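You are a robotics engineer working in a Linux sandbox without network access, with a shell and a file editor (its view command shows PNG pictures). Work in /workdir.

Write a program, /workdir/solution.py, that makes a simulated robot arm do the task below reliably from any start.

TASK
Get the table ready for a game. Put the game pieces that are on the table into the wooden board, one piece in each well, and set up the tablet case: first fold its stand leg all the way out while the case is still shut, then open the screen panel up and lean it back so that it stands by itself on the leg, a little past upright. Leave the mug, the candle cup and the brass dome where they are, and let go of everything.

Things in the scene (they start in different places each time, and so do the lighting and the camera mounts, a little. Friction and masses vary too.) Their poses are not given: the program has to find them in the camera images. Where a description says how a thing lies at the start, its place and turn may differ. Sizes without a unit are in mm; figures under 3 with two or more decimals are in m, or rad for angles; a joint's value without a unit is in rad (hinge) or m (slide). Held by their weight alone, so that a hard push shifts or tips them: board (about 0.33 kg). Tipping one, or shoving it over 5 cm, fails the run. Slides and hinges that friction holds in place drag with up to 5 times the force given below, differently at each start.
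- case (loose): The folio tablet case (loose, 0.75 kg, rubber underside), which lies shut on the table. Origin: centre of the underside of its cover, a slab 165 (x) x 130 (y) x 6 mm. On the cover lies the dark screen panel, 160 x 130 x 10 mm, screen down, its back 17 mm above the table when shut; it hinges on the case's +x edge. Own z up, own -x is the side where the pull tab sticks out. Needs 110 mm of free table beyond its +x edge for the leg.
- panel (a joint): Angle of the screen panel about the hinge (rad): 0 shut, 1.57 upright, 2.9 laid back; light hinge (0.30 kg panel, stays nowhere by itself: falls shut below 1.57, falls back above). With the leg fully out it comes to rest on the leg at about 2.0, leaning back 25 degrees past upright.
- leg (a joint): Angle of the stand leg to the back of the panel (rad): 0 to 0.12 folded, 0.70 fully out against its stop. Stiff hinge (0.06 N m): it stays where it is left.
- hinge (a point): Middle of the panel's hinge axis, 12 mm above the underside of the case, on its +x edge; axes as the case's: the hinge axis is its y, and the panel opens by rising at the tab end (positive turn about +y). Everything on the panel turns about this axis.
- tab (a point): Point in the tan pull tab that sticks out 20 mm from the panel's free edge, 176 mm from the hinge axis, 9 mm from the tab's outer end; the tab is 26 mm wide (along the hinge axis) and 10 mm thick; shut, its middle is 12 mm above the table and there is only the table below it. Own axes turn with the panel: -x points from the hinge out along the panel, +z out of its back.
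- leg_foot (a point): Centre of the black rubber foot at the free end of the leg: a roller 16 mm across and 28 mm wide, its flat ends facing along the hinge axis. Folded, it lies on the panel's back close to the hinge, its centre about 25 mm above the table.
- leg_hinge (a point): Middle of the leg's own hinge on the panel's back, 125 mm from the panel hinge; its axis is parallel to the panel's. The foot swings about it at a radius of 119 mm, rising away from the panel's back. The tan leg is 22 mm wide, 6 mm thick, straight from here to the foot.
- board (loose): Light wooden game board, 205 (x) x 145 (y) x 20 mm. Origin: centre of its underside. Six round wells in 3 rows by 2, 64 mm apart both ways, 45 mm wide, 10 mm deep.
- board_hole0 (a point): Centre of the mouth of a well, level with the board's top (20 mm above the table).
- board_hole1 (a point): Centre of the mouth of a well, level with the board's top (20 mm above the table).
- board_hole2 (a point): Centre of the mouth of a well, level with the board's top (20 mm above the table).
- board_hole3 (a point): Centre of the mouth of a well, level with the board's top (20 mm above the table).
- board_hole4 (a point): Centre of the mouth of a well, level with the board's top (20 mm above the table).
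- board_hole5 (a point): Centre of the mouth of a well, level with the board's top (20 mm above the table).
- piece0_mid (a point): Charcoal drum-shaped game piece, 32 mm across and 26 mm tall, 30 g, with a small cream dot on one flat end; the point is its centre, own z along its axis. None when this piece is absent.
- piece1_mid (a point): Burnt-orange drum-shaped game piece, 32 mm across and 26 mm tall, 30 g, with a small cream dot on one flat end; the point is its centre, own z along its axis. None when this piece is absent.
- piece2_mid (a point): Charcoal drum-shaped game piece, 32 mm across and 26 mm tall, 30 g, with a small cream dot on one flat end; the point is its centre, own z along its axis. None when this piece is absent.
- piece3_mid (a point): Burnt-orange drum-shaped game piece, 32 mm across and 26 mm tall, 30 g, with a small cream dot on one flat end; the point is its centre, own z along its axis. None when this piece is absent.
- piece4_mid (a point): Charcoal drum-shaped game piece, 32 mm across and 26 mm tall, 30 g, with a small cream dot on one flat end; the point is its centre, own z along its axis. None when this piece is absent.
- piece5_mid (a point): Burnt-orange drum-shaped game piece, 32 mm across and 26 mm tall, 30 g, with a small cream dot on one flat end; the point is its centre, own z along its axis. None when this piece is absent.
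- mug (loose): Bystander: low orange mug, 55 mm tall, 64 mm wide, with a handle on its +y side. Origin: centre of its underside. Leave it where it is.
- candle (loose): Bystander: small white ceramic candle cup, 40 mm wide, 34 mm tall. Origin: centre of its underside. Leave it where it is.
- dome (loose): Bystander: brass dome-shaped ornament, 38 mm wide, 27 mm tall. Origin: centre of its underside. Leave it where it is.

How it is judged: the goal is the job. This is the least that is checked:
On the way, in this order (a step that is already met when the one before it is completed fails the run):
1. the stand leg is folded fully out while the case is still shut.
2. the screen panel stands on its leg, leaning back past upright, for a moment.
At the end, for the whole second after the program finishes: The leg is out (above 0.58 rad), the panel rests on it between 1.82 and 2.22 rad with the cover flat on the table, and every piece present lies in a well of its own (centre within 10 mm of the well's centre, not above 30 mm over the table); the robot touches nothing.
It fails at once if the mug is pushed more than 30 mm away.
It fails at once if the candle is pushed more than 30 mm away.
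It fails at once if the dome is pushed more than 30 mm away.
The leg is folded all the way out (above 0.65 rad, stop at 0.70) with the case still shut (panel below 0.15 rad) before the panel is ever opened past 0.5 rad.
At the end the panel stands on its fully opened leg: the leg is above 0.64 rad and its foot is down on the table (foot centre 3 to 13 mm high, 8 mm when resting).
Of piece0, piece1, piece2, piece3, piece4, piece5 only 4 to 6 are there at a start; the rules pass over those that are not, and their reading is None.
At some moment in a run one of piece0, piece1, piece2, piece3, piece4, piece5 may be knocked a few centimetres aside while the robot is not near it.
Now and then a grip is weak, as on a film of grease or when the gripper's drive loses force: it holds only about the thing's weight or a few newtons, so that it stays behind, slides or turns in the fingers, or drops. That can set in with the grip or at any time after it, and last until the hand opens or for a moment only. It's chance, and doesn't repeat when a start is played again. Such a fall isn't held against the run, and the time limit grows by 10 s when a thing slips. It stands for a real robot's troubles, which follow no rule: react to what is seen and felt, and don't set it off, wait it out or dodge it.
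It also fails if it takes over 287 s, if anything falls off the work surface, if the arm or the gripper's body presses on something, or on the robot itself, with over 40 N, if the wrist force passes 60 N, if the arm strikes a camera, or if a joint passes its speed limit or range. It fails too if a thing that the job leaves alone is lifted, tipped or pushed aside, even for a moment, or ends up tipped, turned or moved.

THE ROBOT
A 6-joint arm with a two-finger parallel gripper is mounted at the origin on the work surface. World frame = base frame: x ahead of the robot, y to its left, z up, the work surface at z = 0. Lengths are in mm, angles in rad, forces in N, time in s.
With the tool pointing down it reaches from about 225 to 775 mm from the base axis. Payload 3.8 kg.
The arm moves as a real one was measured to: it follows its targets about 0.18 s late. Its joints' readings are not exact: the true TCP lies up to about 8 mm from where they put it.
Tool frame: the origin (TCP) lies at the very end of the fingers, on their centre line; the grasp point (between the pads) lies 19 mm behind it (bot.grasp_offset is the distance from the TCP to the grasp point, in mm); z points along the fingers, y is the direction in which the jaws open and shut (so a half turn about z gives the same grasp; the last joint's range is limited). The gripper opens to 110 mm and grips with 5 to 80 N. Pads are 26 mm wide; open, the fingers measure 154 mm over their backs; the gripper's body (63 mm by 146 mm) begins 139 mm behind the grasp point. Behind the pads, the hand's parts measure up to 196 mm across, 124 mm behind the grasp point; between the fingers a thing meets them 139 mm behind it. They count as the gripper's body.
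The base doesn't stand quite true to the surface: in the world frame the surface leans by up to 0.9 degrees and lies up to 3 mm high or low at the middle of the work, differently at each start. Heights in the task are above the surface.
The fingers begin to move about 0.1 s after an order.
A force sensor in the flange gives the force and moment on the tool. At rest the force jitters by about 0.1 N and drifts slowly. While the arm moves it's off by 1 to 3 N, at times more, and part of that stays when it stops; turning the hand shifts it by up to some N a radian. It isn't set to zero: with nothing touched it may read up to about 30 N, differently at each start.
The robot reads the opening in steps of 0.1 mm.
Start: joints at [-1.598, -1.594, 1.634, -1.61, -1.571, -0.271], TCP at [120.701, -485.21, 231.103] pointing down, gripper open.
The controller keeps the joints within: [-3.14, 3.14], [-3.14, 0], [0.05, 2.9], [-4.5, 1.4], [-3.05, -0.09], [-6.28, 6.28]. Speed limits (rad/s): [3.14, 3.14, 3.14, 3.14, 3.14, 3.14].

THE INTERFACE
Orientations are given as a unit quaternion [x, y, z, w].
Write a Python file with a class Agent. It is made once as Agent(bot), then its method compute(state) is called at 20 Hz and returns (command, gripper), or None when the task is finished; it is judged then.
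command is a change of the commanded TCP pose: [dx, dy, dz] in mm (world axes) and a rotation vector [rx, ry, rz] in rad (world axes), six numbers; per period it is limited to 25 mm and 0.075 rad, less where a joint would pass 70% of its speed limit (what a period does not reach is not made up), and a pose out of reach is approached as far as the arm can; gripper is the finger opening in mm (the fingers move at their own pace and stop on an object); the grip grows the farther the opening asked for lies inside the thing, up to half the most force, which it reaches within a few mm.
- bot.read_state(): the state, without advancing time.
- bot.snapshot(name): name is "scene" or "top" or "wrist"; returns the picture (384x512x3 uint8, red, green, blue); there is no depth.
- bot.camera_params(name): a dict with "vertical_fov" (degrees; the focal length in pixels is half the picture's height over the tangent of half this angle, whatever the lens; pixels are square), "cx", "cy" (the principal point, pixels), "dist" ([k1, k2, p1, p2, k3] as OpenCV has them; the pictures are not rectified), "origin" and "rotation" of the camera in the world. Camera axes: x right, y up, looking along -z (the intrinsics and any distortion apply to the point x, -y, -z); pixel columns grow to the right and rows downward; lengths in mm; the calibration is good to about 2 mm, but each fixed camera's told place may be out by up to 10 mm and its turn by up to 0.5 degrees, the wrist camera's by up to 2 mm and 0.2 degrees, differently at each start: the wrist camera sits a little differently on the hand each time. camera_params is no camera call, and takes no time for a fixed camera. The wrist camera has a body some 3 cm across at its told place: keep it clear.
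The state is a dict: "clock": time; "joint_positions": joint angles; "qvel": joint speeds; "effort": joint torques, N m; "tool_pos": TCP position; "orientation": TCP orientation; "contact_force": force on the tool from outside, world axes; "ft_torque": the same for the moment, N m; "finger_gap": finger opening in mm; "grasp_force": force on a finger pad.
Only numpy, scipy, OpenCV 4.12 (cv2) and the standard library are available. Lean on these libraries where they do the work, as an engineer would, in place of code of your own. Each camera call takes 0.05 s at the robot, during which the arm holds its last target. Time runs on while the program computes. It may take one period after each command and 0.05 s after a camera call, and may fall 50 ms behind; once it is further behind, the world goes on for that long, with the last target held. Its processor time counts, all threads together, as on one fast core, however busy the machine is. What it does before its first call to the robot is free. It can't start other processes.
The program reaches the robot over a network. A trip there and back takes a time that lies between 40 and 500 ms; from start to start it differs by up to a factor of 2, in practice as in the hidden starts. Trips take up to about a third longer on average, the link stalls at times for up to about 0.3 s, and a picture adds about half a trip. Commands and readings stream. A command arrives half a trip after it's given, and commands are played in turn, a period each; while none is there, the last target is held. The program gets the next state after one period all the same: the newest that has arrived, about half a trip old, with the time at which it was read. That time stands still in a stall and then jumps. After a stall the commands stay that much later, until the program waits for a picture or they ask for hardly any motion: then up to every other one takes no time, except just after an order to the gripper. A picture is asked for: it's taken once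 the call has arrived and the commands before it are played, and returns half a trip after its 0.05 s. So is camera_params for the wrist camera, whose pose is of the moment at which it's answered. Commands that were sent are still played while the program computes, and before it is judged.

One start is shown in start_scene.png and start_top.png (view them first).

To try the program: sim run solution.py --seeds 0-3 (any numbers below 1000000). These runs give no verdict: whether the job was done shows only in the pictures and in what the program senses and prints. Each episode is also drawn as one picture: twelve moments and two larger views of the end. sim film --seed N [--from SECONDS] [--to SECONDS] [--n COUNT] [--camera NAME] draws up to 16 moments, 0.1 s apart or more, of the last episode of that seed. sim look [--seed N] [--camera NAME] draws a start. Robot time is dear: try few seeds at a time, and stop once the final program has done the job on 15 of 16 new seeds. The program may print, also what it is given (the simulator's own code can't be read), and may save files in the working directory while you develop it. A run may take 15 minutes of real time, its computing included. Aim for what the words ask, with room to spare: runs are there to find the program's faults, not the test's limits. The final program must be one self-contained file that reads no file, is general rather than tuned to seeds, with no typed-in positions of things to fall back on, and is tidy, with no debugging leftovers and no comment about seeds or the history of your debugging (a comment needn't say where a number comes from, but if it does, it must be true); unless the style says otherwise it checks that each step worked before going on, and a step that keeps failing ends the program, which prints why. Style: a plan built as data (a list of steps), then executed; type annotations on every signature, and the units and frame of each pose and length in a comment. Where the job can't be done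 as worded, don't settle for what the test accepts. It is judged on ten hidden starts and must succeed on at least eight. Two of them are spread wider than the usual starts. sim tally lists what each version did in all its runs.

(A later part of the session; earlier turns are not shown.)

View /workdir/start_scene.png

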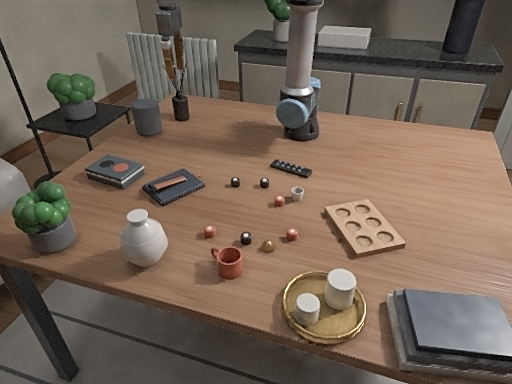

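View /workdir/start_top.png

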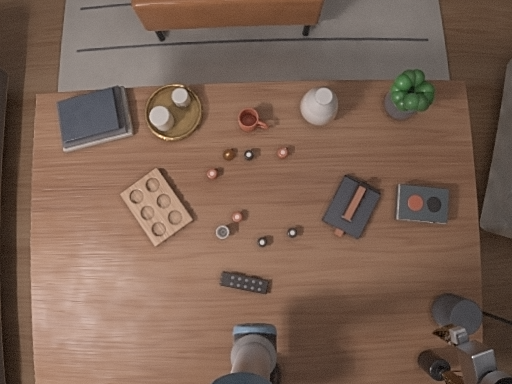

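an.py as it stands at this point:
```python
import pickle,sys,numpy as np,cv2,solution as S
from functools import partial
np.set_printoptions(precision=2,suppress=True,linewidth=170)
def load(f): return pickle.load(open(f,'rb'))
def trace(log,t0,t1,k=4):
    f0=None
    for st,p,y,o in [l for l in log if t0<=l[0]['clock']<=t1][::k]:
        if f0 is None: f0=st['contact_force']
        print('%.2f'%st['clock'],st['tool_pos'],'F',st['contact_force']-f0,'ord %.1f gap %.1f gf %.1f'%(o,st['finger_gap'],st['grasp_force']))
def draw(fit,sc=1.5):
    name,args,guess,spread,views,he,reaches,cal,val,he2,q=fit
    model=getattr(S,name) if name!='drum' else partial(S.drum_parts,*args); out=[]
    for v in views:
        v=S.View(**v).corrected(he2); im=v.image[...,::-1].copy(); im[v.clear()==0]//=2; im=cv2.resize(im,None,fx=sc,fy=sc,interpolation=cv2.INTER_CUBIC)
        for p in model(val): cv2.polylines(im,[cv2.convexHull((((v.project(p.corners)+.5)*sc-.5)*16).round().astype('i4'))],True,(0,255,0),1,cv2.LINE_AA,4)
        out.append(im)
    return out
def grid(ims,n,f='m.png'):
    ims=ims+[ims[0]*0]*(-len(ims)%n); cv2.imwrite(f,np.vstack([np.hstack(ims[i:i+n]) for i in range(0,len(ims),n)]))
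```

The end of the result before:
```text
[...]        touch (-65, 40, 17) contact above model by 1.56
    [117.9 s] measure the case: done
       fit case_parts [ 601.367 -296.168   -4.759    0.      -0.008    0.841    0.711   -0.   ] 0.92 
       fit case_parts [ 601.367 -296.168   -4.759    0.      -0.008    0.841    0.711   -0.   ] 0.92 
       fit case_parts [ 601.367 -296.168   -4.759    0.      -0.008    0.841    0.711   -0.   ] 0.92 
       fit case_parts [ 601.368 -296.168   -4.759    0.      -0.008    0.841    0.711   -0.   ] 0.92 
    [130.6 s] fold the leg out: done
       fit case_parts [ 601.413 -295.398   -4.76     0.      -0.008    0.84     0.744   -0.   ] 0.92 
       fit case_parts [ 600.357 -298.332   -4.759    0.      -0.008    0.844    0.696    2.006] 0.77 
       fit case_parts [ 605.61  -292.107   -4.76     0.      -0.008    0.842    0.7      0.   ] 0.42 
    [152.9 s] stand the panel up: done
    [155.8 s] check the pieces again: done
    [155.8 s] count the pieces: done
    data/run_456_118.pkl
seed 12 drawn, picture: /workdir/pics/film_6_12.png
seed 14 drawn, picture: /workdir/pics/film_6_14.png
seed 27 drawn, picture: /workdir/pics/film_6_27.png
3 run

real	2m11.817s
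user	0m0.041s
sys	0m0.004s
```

```bash
cd /workdir; sim film --seed 12 --from 118 --to 139.8 --n 16 --camera top; sim film --seed 12 --from 136 --to 139.8 --n 8 --camera scene
```

View /workdir/pics/film_6_12.png

```text
picture: /workdir/pics/part_0_12.png
picture: /workdir/pics/part_1_12.png
```

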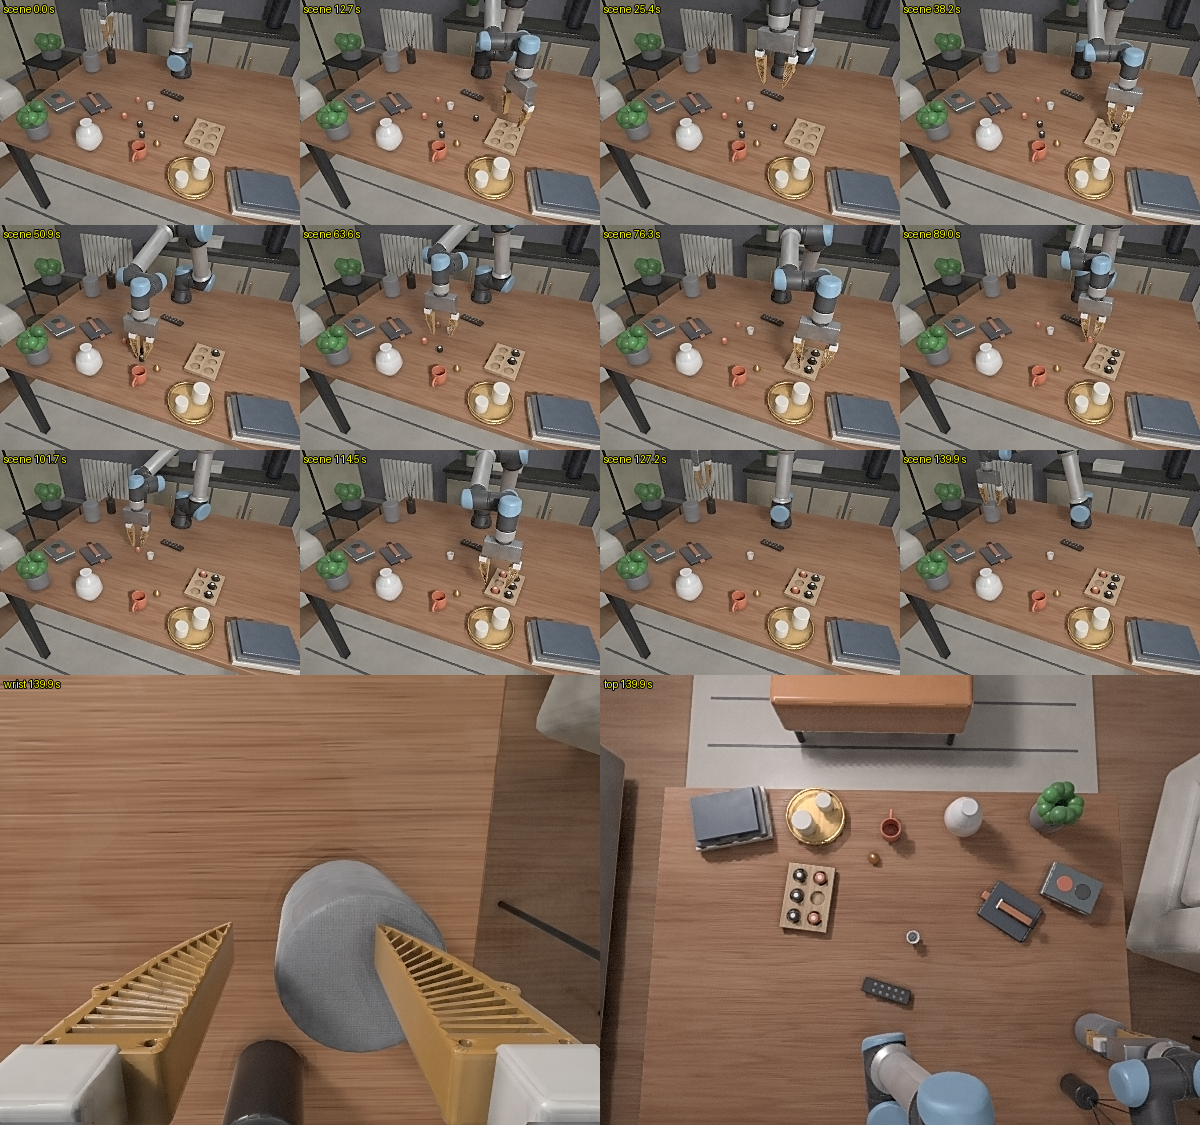

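```bash
cd /workdir; python3 -c "
from an import *
log,fits,views=load('data/run_456_118.pkl')
trace(log,121.5,126.5,3); print(); trace(log,139,149.5,6)
_,pics=load('data/probe_4418.pkl')
cv2.imwrite('m.png',np.vstack([cv2.resize(pics[0][1][60:188,100:484,::-1],None,fx=4,fy=4),cv2.resize(pics[1][1][150:340,0:384,::-1],None,fx=4,fy=4)]))
"
```

View /workdir/m.png

```text
121.53 [ 652.29 -240.1    20.61] F [0. 0. 0.] ord 42.0 gap 42.0 gf 0.0
121.67 [ 652.28 -240.06   19.16] F [ 0.57 -0.4   0.16] ord 42.0 gap 42.0 gf 0.0
121.83 [ 652.31 -240.07   17.54] F [ 0.69 -0.5   0.13] ord 42.0 gap 42.0 gf 0.0
121.97 [ 652.28 -240.06   16.37] F [ 0.45  0.09 -0.03] ord 42.0 gap 42.0 gf 0.0
122.13 [ 652.31 -240.06   15.99] F [ 0.64 -0.37 -0.06] ord 25.0 gap 42.0 gf 0.0
122.26 [ 652.29 -240.07   15.9 ] F [ 0.64 -0.4   0.01] ord 25.0 gap 40.4 gf 0.0
122.43 [ 652.35 -240.1    15.87] F [ 1.79 -0.76 -0.99] ord 25.0 gap 25.7 gf 19.1
122.58 [ 652.38 -240.15   15.94] F [ 1.71 -1.01 -0.46] ord 25.0 gap 25.5 gf 23.6
122.72 [ 652.37 -240.15   15.94] F [ 1.62 -0.83 -0.54] ord 25.0 gap 25.5 gf 23.7
122.72 [ 652.37 -240.15   15.94] F [ 1.62 -0.83 -0.54] ord 26.6 gap 25.5 gf 23.7
123.03 [ 652.37 -240.13   15.92] F [ 1.56 -0.59 -0.45] ord 26.6 gap 25.5 gf 23.7
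123.18 [ 652.37 -240.14   15.94] F [ 1.32 -0.53 -0.49] ord 26.6 gap 26.6 gf 5.8
123.33 [ 652.38 -240.13   15.93] F [ 1.36 -0.54 -0.35] ord 26.6 gap 26.7 gf 5.6
123.47 [ 652.34 -240.1    15.88] F [ 1.46 -0.74 -0.62] ord 26.6 gap 26.7 gf 5.6
123.62 [ 652.37 -240.13   15.92] F [ 1.42 -0.62 -0.27] ord 26.6 gap 26.7 gf 5.6
123.78 [ 652.24 -240.1    16.15] F [ 1.88 -0.14 -3.09] ord 26.6 gap 26.7 gf 5.5
123.93 [ 652.03 -240.2    18.29] F [ 0.92 -1.27 -3.14] ord 26.6 gap 26.7 gf 5.5
124.06 [ 651.71 -240.55   22.26] F [ 1.08 -1.91 -3.77] ord 26.6 gap 26.7 gf 5.5
124.23 [ 650.76 -241.52   30.34] F [-0.14 -1.93 -3.94] ord 26.6 gap 26.7 gf 5.5
124.38 [ 649.62 -242.83   37.98] F [-0.25 -1.63 -4.95] ord 26.6 gap 26.7 gf 5.5
124.53 [ 648.19 -244.4    45.12] F [ 0.34 -2.33 -4.74] ord 26.6 gap 26.7 gf 5.5
124.68 [ 646.23 -246.53   52.96] F [-0.87 -1.83 -4.05] ord 26.6 gap 26.7 gf 5.5
124.72 [ 645.67 -247.14   55.  ] F [-0.79 -1.5  -4.43] ord 26.6 gap 26.7 gf 5.5
124.97 [ 642.07 -251.2    66.16] F [-0.21 -2.03 -4.59] ord 26.6 gap 26.7 gf 5.5
125.02 [ 641.71 -251.53   67.07] F [-0.43 -1.15 -4.48] ord 26.6 gap 26.7 gf 5.5
125.27 [ 638.51 -255.     74.72] F [ 0.05 -2.04 -5.14] ord 26.6 gap 26.7 gf 5.5
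125.43 [ 635.4  -258.45   81.13] F [-0.19 -1.03 -5.4 ] ord 26.6 gap 26.7 gf 5.5
125.58 [ 633.1  -261.05   85.46] F [-0.38 -1.61 -5.26] ord 26.6 gap 26.7 gf 5.5
125.72 [ 631.9  -262.32   87.6 ] F [ 0.33 -1.17 -5.74] ord 26.6 gap 26.7 gf 5.5
125.88 [ 631.49 -262.63   88.13] F [ 0.63 -1.24 -6.08] ord 42.0 gap 26.7 gf 5.5
126.03 [ 631.43 -262.68   88.24] F [ 0.76 -0.78 -5.81] ord 42.0 gap 26.7 gf 5.5
126.18 [ 631.71 -262.85   88.8 ] F [-0.02 -1.15 -1.29] ord 42.0 gap 39.8 gf 0.0
126.33 [ 631.7  -262.89   88.87] F [-0.01 -1.16 -1.46] ord 42.0 gap 41.9 gf 0.0
126.48 [ 631.61 -262.83   89.54] F [-0.   -0.47 -1.73] ord 42.0 gap 42.0 gf 0.0

139.04 [ 535.63 -368.82    9.1 ] F [0. 0. 0.] ord 40.0 gap 40.1 gf 0.0
139.35 [ 535.64 -368.8     5.98] F [-0.42 -0.02 -0.19] ord 40.0 gap 40.1 gf 0.0
139.63 [ 535.64 -368.8     2.99] F [-0.02 -0.63  0.04] ord 40.0 gap 40.1 gf 0.0
139.94 [ 535.59 -368.76    0.63] F [ 0.14 -0.41  0.01] ord 23.0 gap 40.1 gf 0.0
140.24 [ 535.71 -368.85    0.52] F [ 0.63 -1.4  -0.42] ord 23.0 gap 24.6 gf 6.0
140.53 [ 535.7  -368.89    0.51] F [ 0.61 -0.93 -0.47] ord 23.0 gap 23.6 gf 23.8
140.85 [ 535.7  -368.89    0.51] F [ 0.78 -0.73 -0.49] ord 24.6 gap 24.3 gf 6.5
141.15 [ 535.68 -368.86    0.49] F [ 0.76 -1.04 -0.46] ord 24.6 gap 24.7 gf 5.0
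141.44 [ 535.68 -368.88    0.52] F [ 0.4  -0.92 -0.6 ] ord 24.6 gap 24.7 gf 5.0
141.73 [ 535.56 -368.81    0.98] F [ 0.67 -0.66 -1.73] ord 24.6 gap 24.7 gf 5.0
142.04 [ 535.62 -368.8     4.69] F [ 0.41 -1.05 -2.81] ord 24.6 gap 24.7 gf 5.0
142.35 [ 535.8  -368.62   12.07] F [ 0.36 -1.17 -2.3 ] ord 24.6 gap 24.7 gf 5.0
142.65 [ 536.41 -367.91   22.74] F [-0.7  -2.03 -2.91] ord 24.6 gap 24.7 gf 5.0
142.95 [ 537.96 -366.3    36.88] F [-0.86 -2.14 -3.23] ord 24.6 gap 24.7 gf 5.1
143.24 [ 540.64 -363.37   52.85] F [-1.41 -2.27 -2.25] ord 24.6 gap 24.7 gf 5.2
143.55 [ 544.07 -359.52   67.63] F [-0.82 -2.82 -2.57] ord 24.6 gap 24.7 gf 5.2
143.84 [ 548.77 -354.39   82.9 ] F [-1.93 -3.18 -1.69] ord 24.6 gap 24.7 gf 5.4
144.15 [ 554.8  -347.67   98.38] F [-0.31 -2.84 -0.53] ord 24.6 gap 24.7 gf 5.5
144.43 [ 561.29 -340.53  111.82] F [-1.48 -3.47 -0.1 ] ord 24.6 gap 24.7 gf 5.7
144.75 [ 569.45 -331.44  125.57] F [-1.06 -2.19 -0.43] ord 24.6 gap 24.7 gf 5.7
145.05 [ 578.07 -321.92  137.43] F [-1.59 -3.53 -0.72] ord 24.6 gap 24.7 gf 5.7
145.35 [ 587.44 -311.51  147.91] F [-0.4  -3.14  0.56] ord 24.6 gap 24.7 gf 5.5
145.65 [ 597.49 -300.39  157.01] F [-0.87 -2.46  0.63] ord 24.6 gap 24.7 gf 5.3
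145.94 [ 607.73 -288.95  164.31] F [ 0.25 -3.01  1.  ] ord 24.6 gap 24.7 gf 5.1
146.21 [ 617.48 -278.12  169.7 ] F [ 0.21 -3.06  0.79] ord 24.6 gap 24.7 gf 5.0
146.54 [ 629.11 -265.18  174.32] F [ 0.15 -1.98  0.5 ] ord 24.6 gap 24.7 gf 5.0
146.85 [ 640.32 -252.72  177.04] F [ 0.01 -2.36  1.58] ord 24.6 gap 24.7 gf 5.0
147.14 [ 651.66 -240.06  178.12] F [ 1.6  -1.38  1.5 ] ord 24.6 gap 24.7 gf 5.0
147.43 [ 663.03 -227.39  177.57] F [ 1.43 -1.42  1.92] ord 24.6 gap 24.7 gf 5.0
147.75 [ 674.9  -214.12  175.22] F [ 1.83 -1.79  1.47] ord 24.6 gap 24.7 gf 5.1
148.05 [ 684.14 -203.73  172.09] F [ 0.73 -1.36  1.02] ord 24.6 gap 24.7 gf 5.2
148.34 [ 690.82 -196.22  169.03] F [ 1.35 -1.57  0.93] ord 24.6 gap 24.7 gf 5.2
148.63 [ 695.3  -191.15  166.63] F [ 0.67 -0.34  2.06] ord 24.6 gap 24.7 gf 5.4
148.94 [ 697.76 -188.39  165.17] F [ 1.1  -0.03  0.53] ord 24.6 gap 24.7 gf 5.5
149.23 [ 698.22 -187.87  164.89] F [ 1.15 -0.61  0.86] ord 40.0 gap 24.7 gf 5.5
```

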